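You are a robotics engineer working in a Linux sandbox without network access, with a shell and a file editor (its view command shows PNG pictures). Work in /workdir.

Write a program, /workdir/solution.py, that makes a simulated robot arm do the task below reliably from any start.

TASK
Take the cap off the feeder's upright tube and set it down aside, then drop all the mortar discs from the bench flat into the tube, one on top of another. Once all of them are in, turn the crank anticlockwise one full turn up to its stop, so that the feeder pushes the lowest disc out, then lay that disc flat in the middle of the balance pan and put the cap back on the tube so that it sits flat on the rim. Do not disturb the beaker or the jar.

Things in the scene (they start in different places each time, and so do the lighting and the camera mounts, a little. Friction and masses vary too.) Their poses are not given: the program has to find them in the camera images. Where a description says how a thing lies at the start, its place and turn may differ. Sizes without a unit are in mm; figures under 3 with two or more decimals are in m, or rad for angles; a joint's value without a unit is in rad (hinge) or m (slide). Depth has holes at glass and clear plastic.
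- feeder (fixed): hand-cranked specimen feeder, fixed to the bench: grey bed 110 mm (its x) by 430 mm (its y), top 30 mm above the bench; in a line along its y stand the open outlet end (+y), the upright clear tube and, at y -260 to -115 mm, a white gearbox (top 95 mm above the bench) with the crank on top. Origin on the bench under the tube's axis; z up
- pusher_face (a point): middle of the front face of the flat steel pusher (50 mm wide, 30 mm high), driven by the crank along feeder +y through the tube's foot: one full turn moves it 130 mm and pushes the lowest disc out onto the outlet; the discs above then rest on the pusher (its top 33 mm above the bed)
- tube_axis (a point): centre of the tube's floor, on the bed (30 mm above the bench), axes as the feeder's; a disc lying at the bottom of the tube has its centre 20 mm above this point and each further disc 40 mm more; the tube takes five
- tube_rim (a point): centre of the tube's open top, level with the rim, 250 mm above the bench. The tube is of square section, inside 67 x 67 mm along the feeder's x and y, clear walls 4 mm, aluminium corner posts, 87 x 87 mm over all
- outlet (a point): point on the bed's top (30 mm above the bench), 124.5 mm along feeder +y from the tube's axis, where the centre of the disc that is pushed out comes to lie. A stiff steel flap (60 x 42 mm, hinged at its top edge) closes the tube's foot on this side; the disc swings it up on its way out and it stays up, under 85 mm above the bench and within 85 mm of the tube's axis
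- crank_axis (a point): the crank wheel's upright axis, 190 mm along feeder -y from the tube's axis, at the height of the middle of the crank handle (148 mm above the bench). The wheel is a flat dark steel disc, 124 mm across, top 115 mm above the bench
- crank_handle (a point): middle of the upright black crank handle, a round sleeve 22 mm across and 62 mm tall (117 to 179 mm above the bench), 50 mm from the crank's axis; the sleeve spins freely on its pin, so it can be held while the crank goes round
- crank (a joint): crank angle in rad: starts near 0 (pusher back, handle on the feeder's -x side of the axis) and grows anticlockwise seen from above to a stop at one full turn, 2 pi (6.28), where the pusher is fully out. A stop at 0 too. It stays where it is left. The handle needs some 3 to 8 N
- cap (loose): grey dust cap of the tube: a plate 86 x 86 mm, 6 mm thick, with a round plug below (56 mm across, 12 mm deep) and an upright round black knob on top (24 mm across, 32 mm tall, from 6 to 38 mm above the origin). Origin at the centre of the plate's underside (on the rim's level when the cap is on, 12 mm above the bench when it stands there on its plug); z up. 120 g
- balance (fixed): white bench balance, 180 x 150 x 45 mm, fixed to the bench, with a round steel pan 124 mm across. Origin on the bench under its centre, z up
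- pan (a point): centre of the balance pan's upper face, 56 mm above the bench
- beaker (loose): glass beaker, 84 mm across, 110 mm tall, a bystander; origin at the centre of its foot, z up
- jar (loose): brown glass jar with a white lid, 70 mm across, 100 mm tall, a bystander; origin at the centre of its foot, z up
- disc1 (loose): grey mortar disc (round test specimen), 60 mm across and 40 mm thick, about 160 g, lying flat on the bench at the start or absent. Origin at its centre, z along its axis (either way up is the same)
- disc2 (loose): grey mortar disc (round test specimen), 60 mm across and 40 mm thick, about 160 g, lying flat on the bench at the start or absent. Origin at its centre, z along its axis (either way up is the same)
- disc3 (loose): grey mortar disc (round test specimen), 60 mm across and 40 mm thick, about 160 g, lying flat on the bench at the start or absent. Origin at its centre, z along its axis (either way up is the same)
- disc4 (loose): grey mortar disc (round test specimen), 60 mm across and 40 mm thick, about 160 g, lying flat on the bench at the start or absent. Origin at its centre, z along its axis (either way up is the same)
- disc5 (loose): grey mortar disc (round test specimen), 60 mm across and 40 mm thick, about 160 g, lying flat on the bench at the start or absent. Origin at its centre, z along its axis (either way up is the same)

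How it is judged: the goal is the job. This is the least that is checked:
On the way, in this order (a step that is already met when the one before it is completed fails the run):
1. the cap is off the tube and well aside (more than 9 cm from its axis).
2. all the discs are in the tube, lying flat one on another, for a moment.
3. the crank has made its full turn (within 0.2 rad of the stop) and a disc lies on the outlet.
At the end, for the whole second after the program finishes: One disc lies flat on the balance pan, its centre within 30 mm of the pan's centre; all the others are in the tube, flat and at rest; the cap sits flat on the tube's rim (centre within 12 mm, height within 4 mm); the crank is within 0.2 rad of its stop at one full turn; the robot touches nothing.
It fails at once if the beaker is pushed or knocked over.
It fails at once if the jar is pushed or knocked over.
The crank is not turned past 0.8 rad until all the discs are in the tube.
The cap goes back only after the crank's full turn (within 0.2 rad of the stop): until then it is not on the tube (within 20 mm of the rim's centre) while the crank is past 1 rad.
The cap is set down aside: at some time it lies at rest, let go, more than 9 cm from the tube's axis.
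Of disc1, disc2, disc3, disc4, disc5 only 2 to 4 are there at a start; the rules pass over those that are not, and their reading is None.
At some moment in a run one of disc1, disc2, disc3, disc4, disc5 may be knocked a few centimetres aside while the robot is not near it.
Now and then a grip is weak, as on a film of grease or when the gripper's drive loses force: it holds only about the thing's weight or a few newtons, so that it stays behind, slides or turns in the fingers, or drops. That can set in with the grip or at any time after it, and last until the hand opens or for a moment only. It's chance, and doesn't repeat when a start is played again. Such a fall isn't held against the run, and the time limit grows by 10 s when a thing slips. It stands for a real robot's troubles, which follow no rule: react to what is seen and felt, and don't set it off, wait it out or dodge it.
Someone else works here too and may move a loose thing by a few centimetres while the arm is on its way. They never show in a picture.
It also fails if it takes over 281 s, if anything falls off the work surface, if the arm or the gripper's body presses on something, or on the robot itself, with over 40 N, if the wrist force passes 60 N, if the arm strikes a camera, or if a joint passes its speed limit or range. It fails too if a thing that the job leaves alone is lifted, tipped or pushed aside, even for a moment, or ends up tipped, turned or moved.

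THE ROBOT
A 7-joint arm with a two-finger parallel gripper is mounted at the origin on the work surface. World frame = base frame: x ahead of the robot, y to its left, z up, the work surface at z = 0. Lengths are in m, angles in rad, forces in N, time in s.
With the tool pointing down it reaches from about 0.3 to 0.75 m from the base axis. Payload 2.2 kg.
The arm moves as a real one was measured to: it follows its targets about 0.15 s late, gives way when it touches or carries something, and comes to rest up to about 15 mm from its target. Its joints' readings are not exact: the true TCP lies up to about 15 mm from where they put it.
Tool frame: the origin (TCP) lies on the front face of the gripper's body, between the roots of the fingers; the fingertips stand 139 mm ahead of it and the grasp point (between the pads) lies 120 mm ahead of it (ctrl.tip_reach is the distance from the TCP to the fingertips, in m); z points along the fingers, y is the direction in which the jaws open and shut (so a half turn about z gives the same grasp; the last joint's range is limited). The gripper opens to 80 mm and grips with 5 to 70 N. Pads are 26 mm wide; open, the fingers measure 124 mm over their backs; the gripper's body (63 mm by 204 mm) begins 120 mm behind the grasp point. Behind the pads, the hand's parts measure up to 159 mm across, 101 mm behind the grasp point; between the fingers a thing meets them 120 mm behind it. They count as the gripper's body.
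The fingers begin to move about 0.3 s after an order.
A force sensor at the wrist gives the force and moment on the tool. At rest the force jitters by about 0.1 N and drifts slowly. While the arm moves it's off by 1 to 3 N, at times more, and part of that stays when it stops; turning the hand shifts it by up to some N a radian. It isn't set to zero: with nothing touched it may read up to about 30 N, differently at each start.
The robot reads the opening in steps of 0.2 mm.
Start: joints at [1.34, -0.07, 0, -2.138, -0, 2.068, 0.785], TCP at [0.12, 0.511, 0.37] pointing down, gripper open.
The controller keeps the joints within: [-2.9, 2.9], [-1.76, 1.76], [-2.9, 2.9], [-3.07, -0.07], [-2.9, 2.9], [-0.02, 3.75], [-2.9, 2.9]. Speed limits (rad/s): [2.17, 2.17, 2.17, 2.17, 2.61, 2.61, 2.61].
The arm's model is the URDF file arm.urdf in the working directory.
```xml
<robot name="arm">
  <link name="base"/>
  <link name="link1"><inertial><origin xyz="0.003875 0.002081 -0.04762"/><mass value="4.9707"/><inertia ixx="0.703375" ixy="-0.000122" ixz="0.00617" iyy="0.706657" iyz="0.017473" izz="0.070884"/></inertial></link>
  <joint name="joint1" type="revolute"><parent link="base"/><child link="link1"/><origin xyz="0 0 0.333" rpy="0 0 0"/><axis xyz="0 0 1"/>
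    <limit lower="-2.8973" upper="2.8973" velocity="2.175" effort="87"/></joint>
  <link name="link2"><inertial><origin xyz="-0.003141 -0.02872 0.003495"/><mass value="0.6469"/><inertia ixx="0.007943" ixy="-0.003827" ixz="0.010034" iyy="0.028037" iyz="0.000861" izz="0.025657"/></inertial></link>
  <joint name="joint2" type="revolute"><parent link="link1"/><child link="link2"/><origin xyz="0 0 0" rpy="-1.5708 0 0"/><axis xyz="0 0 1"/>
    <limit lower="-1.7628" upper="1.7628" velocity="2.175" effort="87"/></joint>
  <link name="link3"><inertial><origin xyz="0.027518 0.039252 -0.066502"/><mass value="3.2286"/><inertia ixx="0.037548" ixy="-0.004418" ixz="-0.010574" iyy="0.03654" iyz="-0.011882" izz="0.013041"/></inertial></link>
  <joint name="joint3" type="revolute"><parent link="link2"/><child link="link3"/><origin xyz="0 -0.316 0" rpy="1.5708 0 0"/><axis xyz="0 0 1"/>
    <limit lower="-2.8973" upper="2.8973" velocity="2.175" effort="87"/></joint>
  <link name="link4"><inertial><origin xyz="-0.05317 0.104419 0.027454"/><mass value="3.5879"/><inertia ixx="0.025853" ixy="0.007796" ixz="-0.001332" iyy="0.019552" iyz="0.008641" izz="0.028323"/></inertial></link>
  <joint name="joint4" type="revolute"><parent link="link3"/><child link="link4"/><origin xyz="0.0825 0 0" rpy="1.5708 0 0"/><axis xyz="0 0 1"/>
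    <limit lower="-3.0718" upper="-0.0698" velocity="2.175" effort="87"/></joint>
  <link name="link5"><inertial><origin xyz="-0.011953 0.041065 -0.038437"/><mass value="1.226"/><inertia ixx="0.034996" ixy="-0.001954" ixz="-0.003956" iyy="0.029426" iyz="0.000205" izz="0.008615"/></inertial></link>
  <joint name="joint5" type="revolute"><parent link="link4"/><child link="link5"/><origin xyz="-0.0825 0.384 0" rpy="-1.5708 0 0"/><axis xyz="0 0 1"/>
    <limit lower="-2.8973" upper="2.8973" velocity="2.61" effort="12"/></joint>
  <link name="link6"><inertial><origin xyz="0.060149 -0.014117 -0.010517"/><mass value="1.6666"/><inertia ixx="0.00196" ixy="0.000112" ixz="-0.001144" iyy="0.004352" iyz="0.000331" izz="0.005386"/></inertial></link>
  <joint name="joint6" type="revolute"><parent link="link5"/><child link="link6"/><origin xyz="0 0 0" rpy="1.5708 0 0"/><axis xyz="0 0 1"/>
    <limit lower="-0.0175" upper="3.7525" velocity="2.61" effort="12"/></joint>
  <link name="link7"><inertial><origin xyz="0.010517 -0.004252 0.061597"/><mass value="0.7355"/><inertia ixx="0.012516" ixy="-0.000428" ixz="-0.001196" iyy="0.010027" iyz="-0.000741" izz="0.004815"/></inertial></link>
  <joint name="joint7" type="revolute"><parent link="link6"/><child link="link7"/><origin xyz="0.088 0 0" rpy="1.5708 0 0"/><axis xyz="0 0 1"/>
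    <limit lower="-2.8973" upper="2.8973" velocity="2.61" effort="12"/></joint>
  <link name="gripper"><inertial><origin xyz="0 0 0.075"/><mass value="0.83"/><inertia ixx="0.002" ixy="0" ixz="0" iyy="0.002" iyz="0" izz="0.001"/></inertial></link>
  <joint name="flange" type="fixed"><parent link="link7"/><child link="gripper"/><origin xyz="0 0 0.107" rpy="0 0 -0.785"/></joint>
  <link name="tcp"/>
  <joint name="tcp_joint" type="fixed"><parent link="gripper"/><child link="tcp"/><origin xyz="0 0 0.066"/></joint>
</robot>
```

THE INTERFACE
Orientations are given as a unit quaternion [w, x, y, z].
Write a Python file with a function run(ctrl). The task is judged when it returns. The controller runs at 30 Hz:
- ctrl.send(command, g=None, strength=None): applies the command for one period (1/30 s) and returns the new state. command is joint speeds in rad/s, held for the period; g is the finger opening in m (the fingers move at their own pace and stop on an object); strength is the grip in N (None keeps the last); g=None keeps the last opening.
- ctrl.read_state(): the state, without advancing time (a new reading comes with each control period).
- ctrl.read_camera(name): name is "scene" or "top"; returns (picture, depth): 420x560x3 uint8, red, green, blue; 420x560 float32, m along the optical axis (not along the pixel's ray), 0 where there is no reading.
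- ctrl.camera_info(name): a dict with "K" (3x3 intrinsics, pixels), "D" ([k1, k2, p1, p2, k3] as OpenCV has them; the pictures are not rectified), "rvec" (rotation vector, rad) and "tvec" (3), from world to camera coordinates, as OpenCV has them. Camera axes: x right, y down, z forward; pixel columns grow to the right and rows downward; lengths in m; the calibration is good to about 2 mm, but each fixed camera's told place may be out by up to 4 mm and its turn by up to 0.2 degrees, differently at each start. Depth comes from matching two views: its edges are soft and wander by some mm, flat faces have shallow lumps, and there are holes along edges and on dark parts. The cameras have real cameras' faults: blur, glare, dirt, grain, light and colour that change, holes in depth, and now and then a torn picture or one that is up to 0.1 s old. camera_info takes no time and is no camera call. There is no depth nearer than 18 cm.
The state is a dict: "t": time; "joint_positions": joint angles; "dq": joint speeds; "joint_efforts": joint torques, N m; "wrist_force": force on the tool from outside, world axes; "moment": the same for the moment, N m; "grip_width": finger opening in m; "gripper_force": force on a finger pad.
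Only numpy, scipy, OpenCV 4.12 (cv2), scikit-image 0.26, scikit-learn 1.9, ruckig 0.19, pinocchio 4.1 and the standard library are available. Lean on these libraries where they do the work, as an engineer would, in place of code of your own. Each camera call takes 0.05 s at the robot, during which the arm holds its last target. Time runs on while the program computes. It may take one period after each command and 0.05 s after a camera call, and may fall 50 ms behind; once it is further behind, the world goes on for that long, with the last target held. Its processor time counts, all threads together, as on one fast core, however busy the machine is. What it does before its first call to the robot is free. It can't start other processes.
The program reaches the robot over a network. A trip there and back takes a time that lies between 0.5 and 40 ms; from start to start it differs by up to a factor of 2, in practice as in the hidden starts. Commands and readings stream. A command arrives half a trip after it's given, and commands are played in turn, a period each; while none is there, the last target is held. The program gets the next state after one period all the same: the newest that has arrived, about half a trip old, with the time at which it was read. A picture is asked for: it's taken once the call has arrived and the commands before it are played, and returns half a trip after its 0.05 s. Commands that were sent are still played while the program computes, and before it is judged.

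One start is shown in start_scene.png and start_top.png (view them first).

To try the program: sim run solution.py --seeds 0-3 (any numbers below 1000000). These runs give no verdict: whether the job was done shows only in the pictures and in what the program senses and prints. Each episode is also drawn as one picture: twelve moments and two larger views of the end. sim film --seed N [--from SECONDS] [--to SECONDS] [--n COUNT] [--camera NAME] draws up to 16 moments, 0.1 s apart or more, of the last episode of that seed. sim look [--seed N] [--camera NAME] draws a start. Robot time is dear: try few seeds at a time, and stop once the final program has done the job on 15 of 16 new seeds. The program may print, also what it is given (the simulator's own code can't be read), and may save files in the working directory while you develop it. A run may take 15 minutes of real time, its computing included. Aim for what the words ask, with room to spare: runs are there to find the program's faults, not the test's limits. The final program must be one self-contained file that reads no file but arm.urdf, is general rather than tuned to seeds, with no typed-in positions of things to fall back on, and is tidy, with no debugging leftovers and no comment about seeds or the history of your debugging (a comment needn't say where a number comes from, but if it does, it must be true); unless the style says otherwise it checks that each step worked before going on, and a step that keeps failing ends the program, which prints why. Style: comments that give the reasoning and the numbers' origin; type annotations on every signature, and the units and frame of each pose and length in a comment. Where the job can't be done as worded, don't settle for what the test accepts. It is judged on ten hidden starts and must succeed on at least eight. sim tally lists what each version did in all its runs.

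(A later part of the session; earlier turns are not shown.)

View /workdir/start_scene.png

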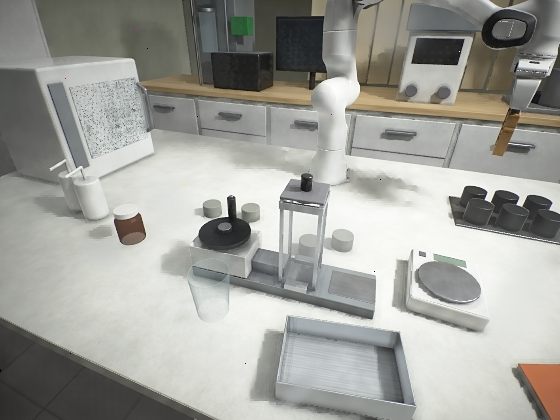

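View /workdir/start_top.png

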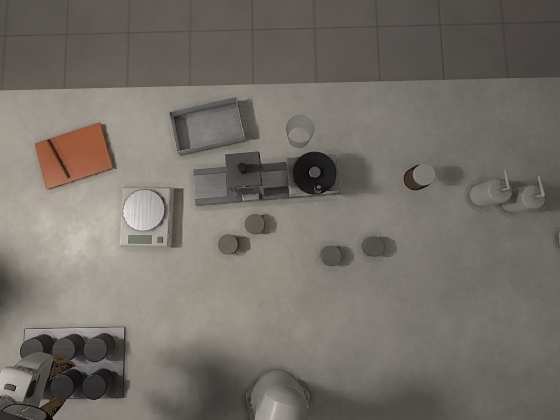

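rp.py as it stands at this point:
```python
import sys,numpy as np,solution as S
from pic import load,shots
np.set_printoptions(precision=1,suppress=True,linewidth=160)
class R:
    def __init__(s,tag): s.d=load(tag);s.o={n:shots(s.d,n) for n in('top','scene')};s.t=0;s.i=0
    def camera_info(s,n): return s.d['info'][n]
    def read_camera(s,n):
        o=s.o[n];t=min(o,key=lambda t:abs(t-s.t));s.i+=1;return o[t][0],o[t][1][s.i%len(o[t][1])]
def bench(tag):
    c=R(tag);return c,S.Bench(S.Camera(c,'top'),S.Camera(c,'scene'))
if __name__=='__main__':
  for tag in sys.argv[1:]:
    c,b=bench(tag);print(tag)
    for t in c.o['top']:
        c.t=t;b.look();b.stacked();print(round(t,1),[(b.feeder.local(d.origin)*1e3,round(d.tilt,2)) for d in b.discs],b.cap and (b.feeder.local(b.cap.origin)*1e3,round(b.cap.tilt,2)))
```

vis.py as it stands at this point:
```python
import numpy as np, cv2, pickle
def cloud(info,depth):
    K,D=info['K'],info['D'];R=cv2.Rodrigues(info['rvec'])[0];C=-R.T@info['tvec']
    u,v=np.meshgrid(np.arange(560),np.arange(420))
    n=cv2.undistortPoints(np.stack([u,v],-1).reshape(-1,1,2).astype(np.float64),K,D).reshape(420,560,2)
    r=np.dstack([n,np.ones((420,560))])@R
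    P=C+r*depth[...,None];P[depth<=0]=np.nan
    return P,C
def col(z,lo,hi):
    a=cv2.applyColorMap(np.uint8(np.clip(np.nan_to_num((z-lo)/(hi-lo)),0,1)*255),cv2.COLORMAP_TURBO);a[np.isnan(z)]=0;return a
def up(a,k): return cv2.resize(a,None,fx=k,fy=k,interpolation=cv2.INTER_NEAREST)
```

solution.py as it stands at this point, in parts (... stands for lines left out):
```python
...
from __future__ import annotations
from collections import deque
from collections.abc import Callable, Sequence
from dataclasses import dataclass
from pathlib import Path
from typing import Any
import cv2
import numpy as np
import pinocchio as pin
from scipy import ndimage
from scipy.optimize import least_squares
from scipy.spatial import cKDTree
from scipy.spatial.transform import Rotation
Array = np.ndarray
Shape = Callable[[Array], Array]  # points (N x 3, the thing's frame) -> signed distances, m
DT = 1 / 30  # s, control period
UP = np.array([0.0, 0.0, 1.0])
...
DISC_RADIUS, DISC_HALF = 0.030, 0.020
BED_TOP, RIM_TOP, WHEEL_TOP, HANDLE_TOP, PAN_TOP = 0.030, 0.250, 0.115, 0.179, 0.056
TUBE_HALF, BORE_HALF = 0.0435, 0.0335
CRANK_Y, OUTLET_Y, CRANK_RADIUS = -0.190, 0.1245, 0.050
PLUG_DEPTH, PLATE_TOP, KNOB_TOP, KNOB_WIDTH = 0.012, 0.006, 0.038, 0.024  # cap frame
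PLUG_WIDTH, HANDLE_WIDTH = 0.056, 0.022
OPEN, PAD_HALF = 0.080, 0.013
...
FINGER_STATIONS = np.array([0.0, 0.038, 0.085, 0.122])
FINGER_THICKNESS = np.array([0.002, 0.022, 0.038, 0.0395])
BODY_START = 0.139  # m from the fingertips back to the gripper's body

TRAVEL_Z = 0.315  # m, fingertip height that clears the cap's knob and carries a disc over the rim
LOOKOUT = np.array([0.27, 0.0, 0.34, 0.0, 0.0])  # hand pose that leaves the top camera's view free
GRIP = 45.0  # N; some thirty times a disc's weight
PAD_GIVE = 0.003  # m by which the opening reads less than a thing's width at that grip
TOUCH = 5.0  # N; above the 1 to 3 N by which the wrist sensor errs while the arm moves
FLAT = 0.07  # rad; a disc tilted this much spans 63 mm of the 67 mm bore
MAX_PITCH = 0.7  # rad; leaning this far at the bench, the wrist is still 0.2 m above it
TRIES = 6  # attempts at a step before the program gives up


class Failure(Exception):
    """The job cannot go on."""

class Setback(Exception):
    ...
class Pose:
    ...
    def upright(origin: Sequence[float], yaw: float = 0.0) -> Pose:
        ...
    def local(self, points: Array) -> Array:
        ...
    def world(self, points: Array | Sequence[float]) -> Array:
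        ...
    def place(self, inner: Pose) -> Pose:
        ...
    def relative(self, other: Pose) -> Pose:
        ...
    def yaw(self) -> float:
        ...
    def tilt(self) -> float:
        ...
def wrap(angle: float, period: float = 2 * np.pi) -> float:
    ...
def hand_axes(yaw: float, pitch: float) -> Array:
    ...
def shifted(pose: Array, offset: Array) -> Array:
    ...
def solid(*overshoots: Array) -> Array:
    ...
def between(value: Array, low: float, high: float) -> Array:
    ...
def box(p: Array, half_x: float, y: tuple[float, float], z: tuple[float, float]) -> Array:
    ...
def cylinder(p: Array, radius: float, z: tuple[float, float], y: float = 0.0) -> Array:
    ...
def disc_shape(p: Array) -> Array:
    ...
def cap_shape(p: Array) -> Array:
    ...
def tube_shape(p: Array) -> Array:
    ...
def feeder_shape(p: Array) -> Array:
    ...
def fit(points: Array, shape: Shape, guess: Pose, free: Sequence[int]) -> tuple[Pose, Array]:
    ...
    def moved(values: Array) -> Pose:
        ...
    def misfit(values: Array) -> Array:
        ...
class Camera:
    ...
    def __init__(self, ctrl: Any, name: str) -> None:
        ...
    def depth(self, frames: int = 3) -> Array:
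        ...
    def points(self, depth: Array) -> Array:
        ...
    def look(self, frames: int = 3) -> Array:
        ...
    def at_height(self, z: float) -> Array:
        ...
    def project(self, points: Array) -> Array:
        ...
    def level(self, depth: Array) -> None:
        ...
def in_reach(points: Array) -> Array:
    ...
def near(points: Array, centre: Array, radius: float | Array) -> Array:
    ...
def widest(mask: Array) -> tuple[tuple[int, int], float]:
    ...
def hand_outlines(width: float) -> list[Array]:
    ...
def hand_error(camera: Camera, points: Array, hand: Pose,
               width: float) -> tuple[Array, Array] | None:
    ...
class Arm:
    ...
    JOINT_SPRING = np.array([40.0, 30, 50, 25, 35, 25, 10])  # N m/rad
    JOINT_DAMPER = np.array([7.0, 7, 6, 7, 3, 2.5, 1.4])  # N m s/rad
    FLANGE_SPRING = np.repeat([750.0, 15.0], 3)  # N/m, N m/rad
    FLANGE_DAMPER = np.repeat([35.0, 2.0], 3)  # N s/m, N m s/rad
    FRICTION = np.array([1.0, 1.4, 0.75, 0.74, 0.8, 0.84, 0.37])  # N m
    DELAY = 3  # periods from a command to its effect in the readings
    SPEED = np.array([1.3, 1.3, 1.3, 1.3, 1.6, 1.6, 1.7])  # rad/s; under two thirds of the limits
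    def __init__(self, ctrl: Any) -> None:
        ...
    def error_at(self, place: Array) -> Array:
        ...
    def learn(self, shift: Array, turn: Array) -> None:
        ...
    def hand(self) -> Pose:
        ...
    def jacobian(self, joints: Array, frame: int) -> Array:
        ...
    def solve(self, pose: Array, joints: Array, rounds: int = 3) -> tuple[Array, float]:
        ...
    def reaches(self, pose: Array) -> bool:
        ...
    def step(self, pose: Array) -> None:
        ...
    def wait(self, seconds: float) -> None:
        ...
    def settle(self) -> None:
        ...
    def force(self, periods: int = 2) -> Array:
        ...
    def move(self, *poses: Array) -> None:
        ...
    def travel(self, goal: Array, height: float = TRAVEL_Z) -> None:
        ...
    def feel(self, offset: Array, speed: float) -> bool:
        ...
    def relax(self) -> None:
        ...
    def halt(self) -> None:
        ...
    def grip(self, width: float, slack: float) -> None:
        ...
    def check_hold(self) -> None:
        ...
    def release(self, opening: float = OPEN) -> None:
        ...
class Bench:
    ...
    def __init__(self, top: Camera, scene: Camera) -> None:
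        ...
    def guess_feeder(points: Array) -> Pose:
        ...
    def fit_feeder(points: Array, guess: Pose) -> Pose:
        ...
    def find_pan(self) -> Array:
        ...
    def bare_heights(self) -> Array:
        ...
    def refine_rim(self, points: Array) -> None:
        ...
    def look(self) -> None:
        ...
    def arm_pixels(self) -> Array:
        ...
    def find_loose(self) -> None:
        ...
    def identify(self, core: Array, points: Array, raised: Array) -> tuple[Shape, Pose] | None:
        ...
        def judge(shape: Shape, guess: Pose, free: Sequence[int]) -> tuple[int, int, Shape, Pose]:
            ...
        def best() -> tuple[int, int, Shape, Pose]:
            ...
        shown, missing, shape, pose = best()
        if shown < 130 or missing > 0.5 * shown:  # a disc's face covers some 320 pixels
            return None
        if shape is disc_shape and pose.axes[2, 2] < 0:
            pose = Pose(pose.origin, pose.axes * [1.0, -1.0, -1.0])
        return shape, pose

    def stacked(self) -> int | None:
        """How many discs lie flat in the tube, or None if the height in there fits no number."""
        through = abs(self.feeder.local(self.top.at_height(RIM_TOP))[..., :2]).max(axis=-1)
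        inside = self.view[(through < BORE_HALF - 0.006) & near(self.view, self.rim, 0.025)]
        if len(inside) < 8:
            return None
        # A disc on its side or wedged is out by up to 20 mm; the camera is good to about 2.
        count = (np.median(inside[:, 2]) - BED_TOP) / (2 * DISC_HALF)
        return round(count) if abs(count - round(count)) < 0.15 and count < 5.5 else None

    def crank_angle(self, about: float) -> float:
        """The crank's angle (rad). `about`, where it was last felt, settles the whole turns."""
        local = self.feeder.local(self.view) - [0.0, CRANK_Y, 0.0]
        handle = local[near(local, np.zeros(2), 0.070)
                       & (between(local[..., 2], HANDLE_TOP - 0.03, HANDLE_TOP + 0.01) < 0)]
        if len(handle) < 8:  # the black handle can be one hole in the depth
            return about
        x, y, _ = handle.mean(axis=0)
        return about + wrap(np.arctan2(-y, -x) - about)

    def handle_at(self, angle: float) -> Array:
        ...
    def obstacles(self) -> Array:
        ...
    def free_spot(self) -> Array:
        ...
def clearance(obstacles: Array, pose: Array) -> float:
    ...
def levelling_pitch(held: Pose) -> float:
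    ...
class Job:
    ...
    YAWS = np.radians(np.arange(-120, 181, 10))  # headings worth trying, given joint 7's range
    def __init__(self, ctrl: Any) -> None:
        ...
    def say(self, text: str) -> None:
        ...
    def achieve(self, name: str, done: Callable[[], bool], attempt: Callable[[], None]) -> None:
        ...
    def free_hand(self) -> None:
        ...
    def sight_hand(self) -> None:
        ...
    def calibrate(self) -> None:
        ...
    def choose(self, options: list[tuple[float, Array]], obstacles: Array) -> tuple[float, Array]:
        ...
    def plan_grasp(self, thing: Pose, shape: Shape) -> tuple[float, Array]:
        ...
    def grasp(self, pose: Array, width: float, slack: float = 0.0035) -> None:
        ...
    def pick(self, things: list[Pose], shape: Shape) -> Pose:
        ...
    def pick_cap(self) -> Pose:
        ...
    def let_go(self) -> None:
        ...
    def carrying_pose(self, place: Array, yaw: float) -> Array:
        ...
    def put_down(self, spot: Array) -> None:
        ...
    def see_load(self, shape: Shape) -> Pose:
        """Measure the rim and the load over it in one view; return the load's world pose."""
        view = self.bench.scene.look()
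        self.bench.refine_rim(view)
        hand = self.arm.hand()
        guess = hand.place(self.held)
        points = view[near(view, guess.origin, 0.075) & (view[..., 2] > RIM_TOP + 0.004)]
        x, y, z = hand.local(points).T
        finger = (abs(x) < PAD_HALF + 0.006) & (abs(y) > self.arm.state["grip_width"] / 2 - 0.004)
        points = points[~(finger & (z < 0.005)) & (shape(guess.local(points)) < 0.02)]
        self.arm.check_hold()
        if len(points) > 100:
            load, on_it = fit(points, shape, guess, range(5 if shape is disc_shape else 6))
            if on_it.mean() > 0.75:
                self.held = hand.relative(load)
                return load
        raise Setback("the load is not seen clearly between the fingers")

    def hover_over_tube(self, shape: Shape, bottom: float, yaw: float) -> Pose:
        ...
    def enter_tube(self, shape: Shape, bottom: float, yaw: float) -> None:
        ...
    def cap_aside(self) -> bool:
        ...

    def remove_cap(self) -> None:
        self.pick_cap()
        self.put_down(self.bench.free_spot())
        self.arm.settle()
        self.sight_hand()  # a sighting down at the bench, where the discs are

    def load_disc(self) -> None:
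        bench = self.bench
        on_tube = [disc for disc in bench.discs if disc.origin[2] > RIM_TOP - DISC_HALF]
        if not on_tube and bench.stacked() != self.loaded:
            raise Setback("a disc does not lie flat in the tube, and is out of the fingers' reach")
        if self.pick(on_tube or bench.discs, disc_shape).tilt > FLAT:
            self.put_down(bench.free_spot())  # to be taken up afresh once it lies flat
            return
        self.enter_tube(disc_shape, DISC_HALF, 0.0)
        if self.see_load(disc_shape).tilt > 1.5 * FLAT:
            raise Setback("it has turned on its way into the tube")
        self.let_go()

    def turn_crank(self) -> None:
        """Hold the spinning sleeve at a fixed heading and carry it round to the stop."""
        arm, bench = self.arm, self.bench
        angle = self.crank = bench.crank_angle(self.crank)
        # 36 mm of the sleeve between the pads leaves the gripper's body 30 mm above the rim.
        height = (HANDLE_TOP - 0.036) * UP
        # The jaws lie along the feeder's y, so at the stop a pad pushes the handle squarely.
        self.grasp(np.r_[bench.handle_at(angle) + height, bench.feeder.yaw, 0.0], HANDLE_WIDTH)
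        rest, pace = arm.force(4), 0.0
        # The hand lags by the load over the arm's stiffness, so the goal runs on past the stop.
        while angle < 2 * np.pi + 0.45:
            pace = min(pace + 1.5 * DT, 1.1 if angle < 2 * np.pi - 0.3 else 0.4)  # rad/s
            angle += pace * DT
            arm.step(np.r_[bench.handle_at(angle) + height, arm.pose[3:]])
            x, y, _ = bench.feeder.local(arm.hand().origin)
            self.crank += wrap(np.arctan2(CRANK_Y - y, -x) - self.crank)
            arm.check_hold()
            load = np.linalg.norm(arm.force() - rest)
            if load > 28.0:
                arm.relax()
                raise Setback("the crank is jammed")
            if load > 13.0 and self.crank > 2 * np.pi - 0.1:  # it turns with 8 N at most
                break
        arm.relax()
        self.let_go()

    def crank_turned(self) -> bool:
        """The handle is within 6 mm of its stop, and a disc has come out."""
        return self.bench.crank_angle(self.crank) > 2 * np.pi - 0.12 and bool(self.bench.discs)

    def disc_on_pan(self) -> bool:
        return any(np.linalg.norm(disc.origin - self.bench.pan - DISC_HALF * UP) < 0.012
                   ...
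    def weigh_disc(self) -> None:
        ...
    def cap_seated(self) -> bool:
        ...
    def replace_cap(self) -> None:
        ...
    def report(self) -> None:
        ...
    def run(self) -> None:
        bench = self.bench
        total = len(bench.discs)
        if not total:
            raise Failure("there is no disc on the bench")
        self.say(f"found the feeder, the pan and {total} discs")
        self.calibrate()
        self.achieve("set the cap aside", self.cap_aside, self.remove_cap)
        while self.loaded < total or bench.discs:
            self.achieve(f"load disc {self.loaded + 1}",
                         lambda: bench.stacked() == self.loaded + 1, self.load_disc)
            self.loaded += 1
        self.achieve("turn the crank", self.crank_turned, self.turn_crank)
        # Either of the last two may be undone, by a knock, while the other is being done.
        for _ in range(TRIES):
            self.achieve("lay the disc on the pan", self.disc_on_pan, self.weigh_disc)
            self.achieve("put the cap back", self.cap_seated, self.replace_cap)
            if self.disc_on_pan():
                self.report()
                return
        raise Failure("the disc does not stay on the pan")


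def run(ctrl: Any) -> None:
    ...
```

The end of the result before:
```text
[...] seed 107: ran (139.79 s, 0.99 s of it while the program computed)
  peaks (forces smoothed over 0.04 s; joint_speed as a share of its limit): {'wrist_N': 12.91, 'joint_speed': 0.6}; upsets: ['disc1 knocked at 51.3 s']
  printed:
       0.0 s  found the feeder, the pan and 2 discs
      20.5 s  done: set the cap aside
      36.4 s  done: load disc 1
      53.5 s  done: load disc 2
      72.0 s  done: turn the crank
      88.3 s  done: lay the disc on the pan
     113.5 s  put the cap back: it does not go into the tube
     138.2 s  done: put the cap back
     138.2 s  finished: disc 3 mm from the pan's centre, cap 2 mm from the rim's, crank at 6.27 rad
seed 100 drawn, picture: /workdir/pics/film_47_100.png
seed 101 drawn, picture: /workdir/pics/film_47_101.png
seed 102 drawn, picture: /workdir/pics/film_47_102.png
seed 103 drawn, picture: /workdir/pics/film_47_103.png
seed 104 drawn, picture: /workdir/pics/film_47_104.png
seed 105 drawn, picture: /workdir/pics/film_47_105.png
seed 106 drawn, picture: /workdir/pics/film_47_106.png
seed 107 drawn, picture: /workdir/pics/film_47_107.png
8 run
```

```bash
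cd /workdir; sim film --seed 102 --from 32.8 --to 35.2 --n 12; sim film --seed 107 --from 97 --to 104 --n 8; ls -t pics | head -3
```

View /workdir/pics/film_47_102.png

```text
picture: /workdir/pics/part_1_102.png
picture: /workdir/pics/part_2_107.png
part_2_107.png
part_1_102.png
film_47_107.png
```

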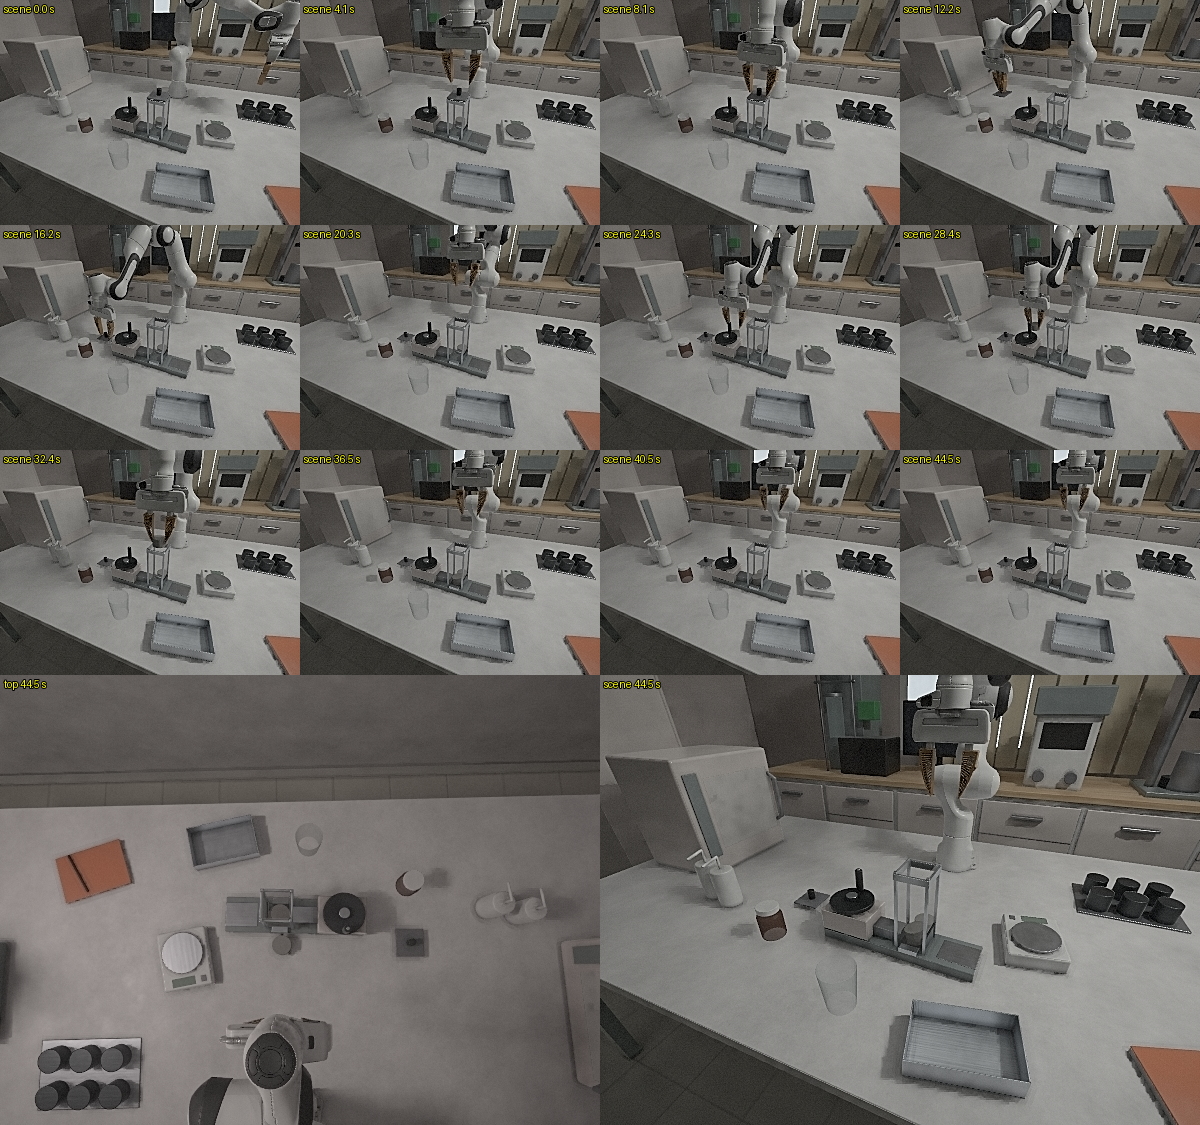

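```bash
cd /workdir; cat > spy.txt <<'E'

_sl=Job.see_load
def _see(self,shape):
    l=_sl(self,shape);self.say(f"held {(self.held.origin*1e3).round(1)} rel rim {((l.origin-self.bench.rim)*1e3).round(1)} tilt {np.degrees(l.axes[:2,2]).round(1)} rim {(self.bench.feeder.local(self.bench.rim)*1e3).round(1)}");return l
Job.see_load=_see
_f=Arm.feel
def _feel(self,o,sp):
    z=self.hand().origin[2];r=_f(self,o,sp)
    if z>.24 and sp<.03: print('   feel',r,round((z-self.hand().origin[2])*1e3,1),'of',round(-o[2]*1e3,1))
    return r
Arm.feel=_feel
E
cat solution.py spy.txt wrap.txt > dev.py; sim run dev.py --seeds 102,106,107
```

View /workdir/pics/part_2_107.png

```text
seed 102: ran (108.42 s, 1.17 s of it while the program computed)
  peaks (forces smoothed over 0.04 s; joint_speed as a share of its limit): {'wrist_N': 13.18, 'joint_speed': 0.66}; upsets: ['disc3 knocked at 10.8 s', 'disc1 was moved 26 mm at 12.0 s']
  printed:
    tag 124287
       0.0 s  found the feeder, the pan and 2 discs
      21.3 s  done: set the cap aside
      31.7 s  held [-1.9 -1.2 -3.1] rel rim [-1.5  1.2 40.6] tilt [0.7 1.1] rim [  0.4  -0.1 250. ]
       feel False 19.5 of 18.9
      34.3 s  held [-2.2 -1.3 -2.7] rel rim [-0.7  0.7  5.9] tilt [ 0.9 -0.2] rim [  0.1  -0.6 250. ]
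      38.0 s  done: load disc 1
      49.4 s  held [ 1.3  1.4 -0.4] rel rim [ 2.5 -1.7 39.1] tilt [-0.3  1.2] rim [  0.1   0.1 250. ]
       feel False 18.2 of 17.4
      52.0 s  held [ 0.9  2.1 -0.4] rel rim [-1.1 -0.   7.4] tilt [ 0.6 -0. ] rim [  0.4  -0.1 250. ]
      55.4 s  done: load disc 2
      73.4 s  done: turn the crank
      88.5 s  done: lay the disc on the pan
     100.2 s  held [-2.  -0.1 11.5] rel rim [-1.5  0.6 31.7] tilt [0.7 0.7] rim [  0.4  -0.2 250. ]
       feel True 17.1 of 24.0
     106.7 s  done: put the cap back
     106.7 s  finished: disc 4 mm from the pan's centre, cap 2 mm from the rim's, crank at 6.28 rad
seed 106: ran (41.83 s, 1.68 s of it while the program computed)
  peaks (forces smoothed over 0.04 s; joint_speed as a share of its limit): {'wrist_N': 11.71, 'joint_speed': 0.64}
  printed:
    tag 123618
       0.0 s  found the feeder, the pan and 4 discs
      19.8 s  done: set the cap aside
      30.3 s  held [ 0.1 -2.  -4.3] rel rim [-0.1  1.9 41.8] tilt [-0.1 -2.1] rim [  0.6  -0.3 250. ]
       feel False 18.7 of 17.7
      32.6 s  held [-0.1 -2.  -3.9] rel rim [-0.3 -0.2  6.8] tilt [ 1.4 -0.5] rim [  0.4  -0.  250. ]
      36.5 s  load disc 1: a disc does not lie flat in the tube, and is out of the fingers' reach
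      37.2 s  load disc 1: a disc does not lie flat in the tube, and is out of the fingers' reach
      37.9 s  load disc 1: a disc does not lie flat in the tube, and is out of the fingers' reach
      38.9 s  load disc 1: a disc does not lie flat in the tube, and is out of the fingers' reach
      39.5 s  load disc 1: a disc does not lie flat in the tube, and is out of the fingers' reach
    stopped: could not load disc 1: a disc does not lie flat in the tube, and is out of the fingers' reach
seed 107: ran (138.12 s, 1.26 s of it while the program computed)
  peaks (forces smoothed over 0.04 s; joint_speed as a share of its limit): {'wrist_N': 12.37, 'joint_speed': 0.59}; upsets: ['disc1 knocked at 51.3 s']
  printed:
    tag 124412
       0.0 s  found the feeder, the pan and 2 discs
      20.3 s  done: set the cap aside
      30.2 s  held [ 0.5 -0.9  4.4] rel rim [ 0.6  0.7 33.5] tilt [ 1.  -0.6] rim [  0.4  -0.2 250. ]
       feel False 24.8 of 24.0
      32.5 s  held [ 0.1 -2.   3.5] rel rim [-0.5  0.6  2. ] tilt [ 0.3 -1.2] rim [  0.4   0.1 250. ]
      36.4 s  done: load disc 1
      47.7 s  held [ 0.2 -1.3 -0.2] rel rim [ 0.5  1.3 38.2] tilt [ 0.9 -1.1] rim [  0.4  -0.3 250. ]
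       feel False 22.6 of 21.8
      49.9 s  held [-0.2 -2.7 -0.9] rel rim [-0.5  1.1  3.9] tilt [-0.3 -0.5] rim [  0.3  -0.1 250. ]
      53.7 s  done: load disc 2
      72.1 s  done: turn the crank
      87.8 s  done: lay the disc on the pan
      98.6 s  held [ 2.2 -4.2  2.2] rel rim [ 2.   4.7 41.5] tilt [ 0.8 -0.4] rim [  0.4  -0.  250. ]
       feel True 12.3 of 16.2
     101.5 s  held [ 1.6 -6.5  2.3] rel rim [-1.2  2.5 31.7] tilt [0.3 0.3] rim [  0.6  -0.2 250. ]
       feel True 12.0 of 16.1
     104.1 s  held [ 1.3 -7.7  2.2] rel rim [-0.4  0.7 31.5] tilt [ 0.4 -0.1] rim [  0.6   0.2 250. ]
       feel True 5.8 of 15.9
     106.8 s  held [ 1.6 -4.2  2. ] rel rim [ 0.5 -3.3 31.5] tilt [0.3 0.1] rim [  0.4   0.1 250. ]
       feel True 11.7 of 15.7
     109.8 s  held [ 1.8 -4.8  2.2] rel rim [ 0.3 -0.  31.6] tilt [-0.5 -0. ] rim [  0.3   0.1 250. ]
       feel True 12.9 of 15.8
     111.9 s  put the cap back: it does not go into the tube
     130.3 s  held [-1.7 -1.6  9.9] rel rim [-1.1  1.2 33.1] tilt [ 0.2 -0.5] rim [  0.4   0.  250. ]
       feel True 17.4 of 23.9
     136.3 s  done: put the cap back
     136.3 s  finished: disc 1 mm from the pan's centre, cap 1 mm from the rim's, crank at 6.30 rad
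seed 102 drawn, picture: /workdir/pics/film_50_102.png
seed 106 drawn, picture: /workdir/pics/film_50_106.png
seed 107 drawn, picture: /workdir/pics/film_50_107.png
3 run
```

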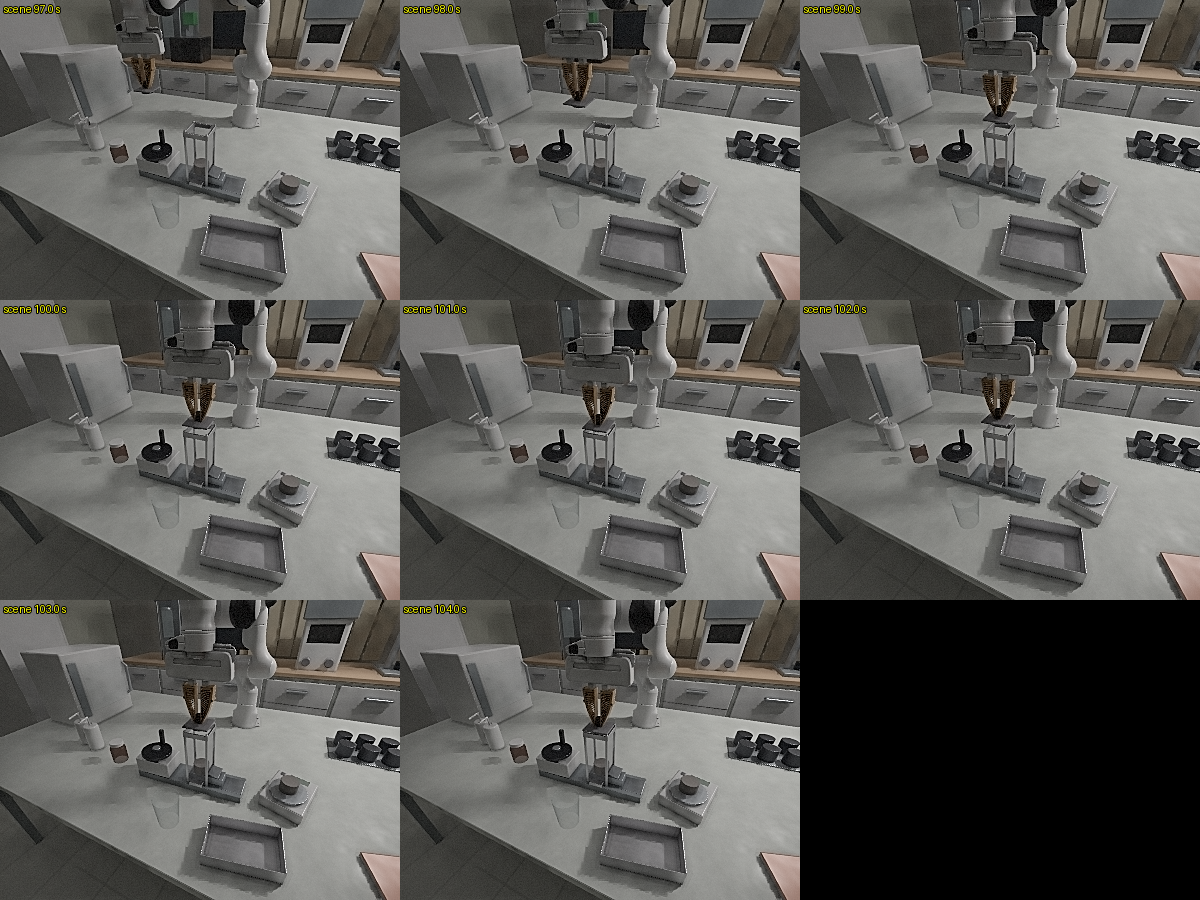

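```bash
cd /workdir; cat > st.py <<'E'
import numpy as np,solution as S,sys,cv2
from rp import bench
from vis import col,up
ims=[]
for tag in sys.argv[1:]:
    c,b=bench(tag);print(tag,b.top.pose.origin*1e3,b.rim*1e3)
    for t in list(c.o['top'])[1:4]:
        c.t=t;b.view=b.top.look()
        th=abs(b.feeder.local(b.top.at_height(.25))[...,:2]).max(-1);m=(th<S.BORE_HALF-.006)&S.near(b.view,b.rim,.025)
        print('  ',round(t),m.sum(),np.percentile(b.view[m][:,2],[5,25,50,75,95])*1e3)
        u,v=b.top.project(b.rim[None])[0].astype(int);a=col(b.view[...,2],0,.27);a2=a.copy();a2[m]=255
        ims.append(np.vstack([up(x[v-24:v+28,u-22:u+22],6) for x in(a,a2)]))
cv2.imwrite('m.png',np.hstack(ims[:6]))
E
python3 st.py 123618 124287 124412 124549 120624
```

View /workdir/m.png

```text
123618 [ 401.6  -37.3 1316.3] [588.9  25.6 250. ]
   20 72 [26.3 28.3 29.4 31.1 33.1]
   37 119 [71.6 74.4 77.6 80.7 83.6]
   37 114 [71.2 74.7 77.4 81.4 84. ]
124287 [ 397.3  -41.1 1324.2] [556.9  18.9 250. ]
   21 103 [26.4 28.3 29.6 30.9 33.6]
   38 136 [65.6 67.7 69.2 70.2 71.9]
   55 174 [105.8 108.5 109.8 111.  112.6]
124412 [ 401.3  -37.3 1315.5] [595.2 -23.7 250. ]
   20 69 [27.1 28.8 29.9 31.2 32.9]
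   36 103 [65.3 67.9 69.3 70.5 72.3]
   54 148 [106.4 108.3 109.4 110.8 112.4]
124549 [ 424.1  -27.  1307.8] [652.1  -7.2 250. ]
   16 310 [254.8 256.1 257.7 268.8 287. ]
   34 31 [27.7 29.4 30.7 31.7 32.5]
   50 70 [65.2 68.3 69.5 70.9 72.7]
120624 [ 398.7  -26.  1286.3] [642.6  -8.  250. ]
   22 16 [29.6 30.  30.8 32.4 34.6]
   36 17 [27.1 28.3 28.9 29.6 30.4]
   53 16 [28.1 30.1 30.9 31.4 32.1]
```

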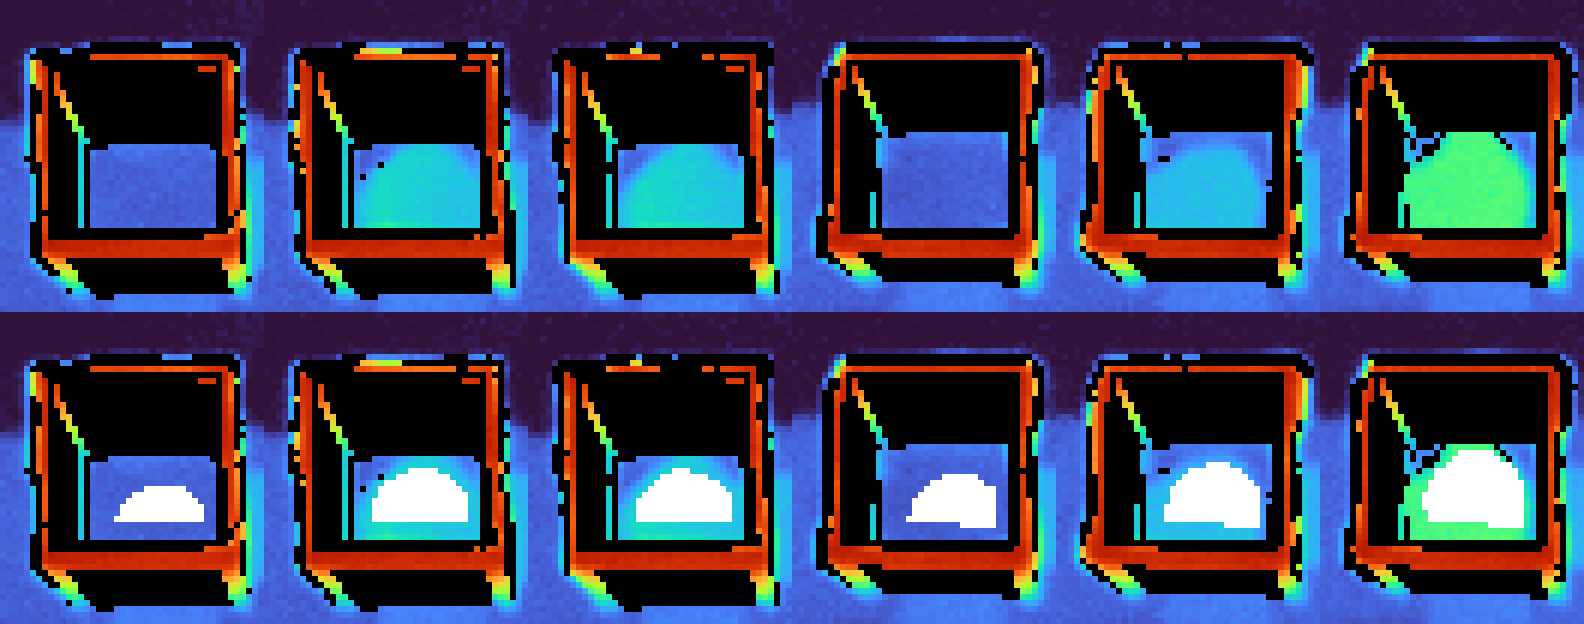

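```bash
cd /workdir; python3 - <<'E'
s=open('solution.py').read()
def rep(a,b):
    global s
    assert s.count(a)==1,(s.count(a),a)
    s=s.replace(a,b)
def between(a,b,new):
    global s
    i=s.index(a);j=s.index(b,i);s=s[:i]+new+s[j:]
between("    def stacked","    def crank_angle",'''    def stack_excess(self, count: int) -> float:
        """How far (m) what is in the tube stands above `count` flat discs; NaN if not seen."""
        through = abs(self.feeder.local(self.top.at_height(RIM_TOP))[..., :2]).max(axis=-1)
        inside = self.view[(through < BORE_HALF - 0.006) & near(self.view, self.rim, 0.025)]
        if len(inside) < 8:
            return np.nan
        return float(np.median(inside[:, 2])) - BED_TOP - 2 * DISC_HALF * count

''')
rep("MAX_PITCH = 0.7","""# m of excess stack height. The top camera reads it to 2 mm; a disc that has bounced and stuck
# askew adds about 7 mm, one on its side 20 mm.
STACK_FLAT, STACK_ASKEW = 0.004, 0.013
MAX_PITCH = 0.7""")
rep("if not on_tube and bench.stacked() != self.loaded:","if not on_tube and bench.stack_excess(self.loaded) > STACK_ASKEW:")
rep('''    def load_disc(self) -> None:
''','''    def disc_dropped(self) -> bool:
        """One more disc is down the tube. If it is a little askew, the next one may seat it."""
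        return abs(self.bench.stack_excess(self.loaded + 1)) < STACK_ASKEW

    def stack_flat(self) -> bool:
        return abs(self.bench.stack_excess(self.loaded)) < STACK_FLAT

    def load_disc(self) -> None:
''')
between("    def turn_crank","    def crank_turned",'''    def move_crank(self, *goals: float) -> None:
        """Hold the spinning sleeve at a fixed heading and carry it to each crank angle (rad)."""
        arm, bench = self.arm, self.bench
        angle = self.crank = bench.crank_angle(self.crank)
        # 36 mm of the sleeve between the pads leaves the gripper's body 30 mm above the rim.
        height = (HANDLE_TOP - 0.036) * UP
        # The jaws lie along the feeder's y, so at the stop a pad pushes the handle squarely.
        self.grasp(np.r_[bench.handle_at(angle) + height, bench.feeder.yaw, 0.0], HANDLE_WIDTH)
        rest = arm.force(4)
        for goal in goals:
            way, pace = np.sign(goal - angle), 0.0
            while way * (goal - angle) > 0:
                pace = min(pace + 1.5 * DT, 1.1 if abs(goal - angle) > 0.75 else 0.4)  # rad/s
                angle += way * pace * DT
                arm.step(np.r_[bench.handle_at(angle) + height, arm.pose[3:]])
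                x, y, _ = bench.feeder.local(arm.hand().origin)
                self.crank += wrap(np.arctan2(CRANK_Y - y, -x) - self.crank)
                arm.check_hold()
                load = np.linalg.norm(arm.force() - rest)
                if load > 28.0:
                    arm.relax()
                    raise Setback("the crank is jammed")
                if load > 13.0 and self.crank > 2 * np.pi - 0.1:  # it turns with 8 N at most
                    break
        arm.relax()
        self.let_go()

    def rock_crank(self) -> None:
        """Nudge the lowest disc with the pusher, staying well short of the 0.8 rad allowed."""
        self.move_crank(0.5, -0.1)

    def turn_crank(self) -> None:
        """The hand lags by the load over the arm's stiffness, so the goal lies past the stop."""
        self.move_crank(2 * np.pi + 0.45)

''')
rep('''            self.achieve(f"load disc {self.loaded + 1}",
                         lambda: bench.stacked() == self.loaded + 1, self.load_disc)
            self.loaded += 1
''','''            self.achieve(f"load disc {self.loaded + 1}", self.disc_dropped, self.load_disc)
            self.loaded += 1
            self.say(f"the stack is {bench.stack_excess(self.loaded) * 1e3:+.0f} mm from flat")
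        self.achieve("have the stack lie flat", self.stack_flat, self.rock_crank)
''')
rep('''            load, on_it = fit(points, shape, guess, range(5 if shape is disc_shape else 6))
''','''            # Starting 6 mm low keeps the top of the cap's thin plate from being fitted as its
            # underside.
            low = Pose(guess.origin - PLATE_TOP * UP, guess.axes)
            load, on_it = fit(points, shape, low, range(5 if shape is disc_shape else 6))
''')
open('solution.py','w').write(s)
E
cat > fault3.txt <<'E'

_J=Job
class Job(_J):
    def run(self):
        b=self.bench;self.calibrate();self.achieve('aside',self.cap_aside,self.remove_cap)
        self.achieve('d1',self.disc_dropped,self.load_disc);self.loaded=1;print('excess',b.stack_excess(1))
        for i in range(2):
            self.rock_crank();self.arm.travel(LOOKOUT);b.look();print('excess',b.stack_excess(1),'crank',b.crank_angle(0))
            if self.stack_flat():break
E
cat solution.py fault3.txt wrap.txt > devf.py; sim run devf.py --seeds 102,106; cat solution.py spy.txt wrap.txt > dev.py; sim run dev.py --seeds 106,107
```

```text
seed 102: ran (52.36 s, 0.78 s of it while the program computed)
  peaks (forces smoothed over 0.04 s; joint_speed as a share of its limit): {'wrist_N': 6.32, 'joint_speed': 0.66}; upsets: ['disc3 knocked at 10.8 s', 'disc1 was moved 26 mm at 12.0 s']
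  printed:
    tag 124287
      21.1 s  done: aside
      37.8 s  done: d1
    excess -0.0005536796062923163
    excess -0.0009866644735182992 crank -0.014713915901418684
seed 106: ran (62.96 s, 1.59 s of it while the program computed)
  peaks (forces smoothed over 0.04 s; joint_speed as a share of its limit): {'wrist_N': 9.07, 'joint_speed': 0.58}; upsets: ['disc2 knocked at 45.1 s']
  printed:
    tag 123618
      10.4 s  aside: it slipped out of the fingers
      31.0 s  done: aside
      47.9 s  done: d1
    excess 4.3710466167308504e-05
    excess -0.0004688939693221969 crank 0.013535743108639142
seed 102 drawn, picture: /workdir/pics/film_52_102.png
seed 106 drawn, picture: /workdir/pics/film_52_106.png
2 run
seed 106: ran (183.97 s, 2.03 s of it while the program computed)
  peaks (forces smoothed over 0.04 s; joint_speed as a share of its limit): {'wrist_N': 12.85, 'joint_speed': 0.65}; upsets: ['disc2 knocked at 45.1 s']
  printed:
    tag 123618
       0.0 s  found the feeder, the pan and 4 discs
      20.8 s  done: set the cap aside
      31.9 s  held [ 1.8 -2.2 -3.6] rel rim [ 1.8  2.8 41.1] tilt [ 0.8 -1.6] rim [  0.6  -0.4 250. ]
       feel False 19.3 of 18.4
      34.0 s  held [ 1.2 -1.9 -3.1] rel rim [-0.7 -0.5  5.9] tilt [ 1.9 -0.1] rim [  0.5  -0.4 250. ]
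      38.0 s  done: load disc 1
      38.0 s  the stack is -0 mm from flat
      48.2 s  held [ 1.8 -2.5 -4.6] rel rim [ 2.3  2.  42.1] tilt [-0.5 -1.7] rim [  0.6  -0.2 250. ]
       feel False 18.5 of 17.4
      50.5 s  held [ 1.4 -2.  -4.2] rel rim [-0.8 -0.4  7. ] tilt [ 1.2 -0.6] rim [  0.6  -0.2 250. ]
      54.4 s  done: load disc 2
      54.4 s  the stack is -1 mm from flat
      65.7 s  held [ 1.1 -2.2 -4.8] rel rim [ 1.6  2.6 42.2] tilt [ 0.9 -2.5] rim [  0.5  -0.4 250. ]
       feel False 18.0 of 17.2
      67.8 s  held [ 0.8 -2.2 -4.1] rel rim [-0.6 -0.4  7.1] tilt [ 1.5 -0.3] rim [  0.5  -0.4 250. ]
      71.8 s  done: load disc 3
      71.8 s  the stack is +0 mm from flat
      80.7 s  held [ 0.6 -2.3  1.3] rel rim [ 0.8  2.  36.7] tilt [ 1.1 -1.2] rim [  0.3  -0.2 250. ]
       feel False 24.1 of 23.3
      83.0 s  held [ 0.4 -2.3  2. ] rel rim [-0.6 -0.5  0.6] tilt [ 0.8 -0.1] rim [  0.6  -0.1 250. ]
      86.9 s  done: load disc 4
      86.9 s  the stack is -0 mm from flat
      86.9 s  done: have the stack lie flat
     104.8 s  done: turn the crank
     121.2 s  done: lay the disc on the pan
     131.8 s  held [ 2.7 -4.6  9.1] rel rim [ 3.5  4.5 33.5] tilt [-3.5 -5.9] rim [  0.4  -0.3 250. ]
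     132.6 s  held [ 2.  -2.4  9.7] rel rim [-0.6 -2.5 31.4] tilt [ 3.8 -1. ] rim [  0.5  -0.6 250. ]
     134.2 s  held [ 2.8 -2.2  6.6] rel rim [ 0.9  0.4 35. ] tilt [-4.1 -0.7] rim [  0.5  -0.4 250. ]
     134.2 s  put the cap back: it has turned too far in the fingers
     154.0 s  held [ 1.3 -4.1  6.3] rel rim [ 1.8  4.  36.4] tilt [-3.3  0.1] rim [  0.6  -0.5 250. ]
     155.3 s  held [ 0.2 -2.1  9. ] rel rim [-0.8 -2.4 28.8] tilt [ 4.3 -0.2] rim [  0.4  -0.4 250. ]
     157.0 s  held [ 1.4 -2.8  6.5] rel rim [ 1.3  1.2 34.5] tilt [-4.2  0.2] rim [  0.4  -0.2 250. ]
     157.0 s  put the cap back: it has turned too far in the fingers
     175.8 s  held [ 1.4 -2.9  8.7] rel rim [ 1.8  2.7 33.8] tilt [ 0.3 -0.6] rim [  0.5  -0.3 250. ]
       feel True 17.5 of 22.7
     182.1 s  done: put the cap back
     182.1 s  finished: disc 1 mm from the pan's centre, cap 2 mm from the rim's, crank at 6.28 rad
seed 107: ran (106.95 s, 1.08 s of it while the program computed)
  peaks (forces smoothed over 0.04 s; joint_speed as a share of its limit): {'wrist_N': 13.07, 'joint_speed': 0.59}; upsets: ['disc1 knocked at 51.3 s']
  printed:
    tag 124412
       0.0 s  found the feeder, the pan and 2 discs
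      19.9 s  done: set the cap aside
      29.9 s  held [ 0.7 -1.  -0.8] rel rim [ 1.2  0.9 38.8] tilt [ 2.  -1.3] rim [  0.2   0.4 250. ]
      30.8 s  held [ 1.2 -0.4 -1.5] rel rim [-0.  -1.  40.5] tilt [-0.4 -0.1] rim [  0.3   0.3 250. ]
       feel False 21.2 of 20.0
      33.5 s  held [ 0.  -1.8 -1.7] rel rim [-1.6  1.1  5.3] tilt [-2.1  0. ] rim [  0.3   0.1 250. ]
      37.3 s  done: load disc 1
      37.3 s  the stack is -0 mm from flat
      47.0 s  held [ 1.5 -1.5  1. ] rel rim [ 1.9  1.1 37. ] tilt [ 1.2 -1. ] rim [  0.3   0.1 250. ]
       feel False 23.8 of 23.0
      49.2 s  held [ 1.2 -2.1  0. ] rel rim [-0.6  0.4  3. ] tilt [ 0.5 -1. ] rim [  0.3   0.2 250. ]
      53.1 s  done: load disc 2
      53.1 s  the stack is -1 mm from flat
      53.1 s  done: have the stack lie flat
      71.5 s  done: turn the crank
      87.8 s  done: lay the disc on the pan
      98.9 s  held [ 1.4 -2.3  9.3] rel rim [ 1.   3.1 34.5] tilt [ 0.6 -0.2] rim [  0.5   0.  250. ]
       feel True 17.6 of 23.2
     105.2 s  done: put the cap back
     105.2 s  finished: disc 2 mm from the pan's centre, cap 2 mm from the rim's, crank at 6.25 rad
seed 106 drawn, picture: /workdir/pics/film_54_106.png
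seed 107 drawn, picture: /workdir/pics/film_54_107.png
2 run
```

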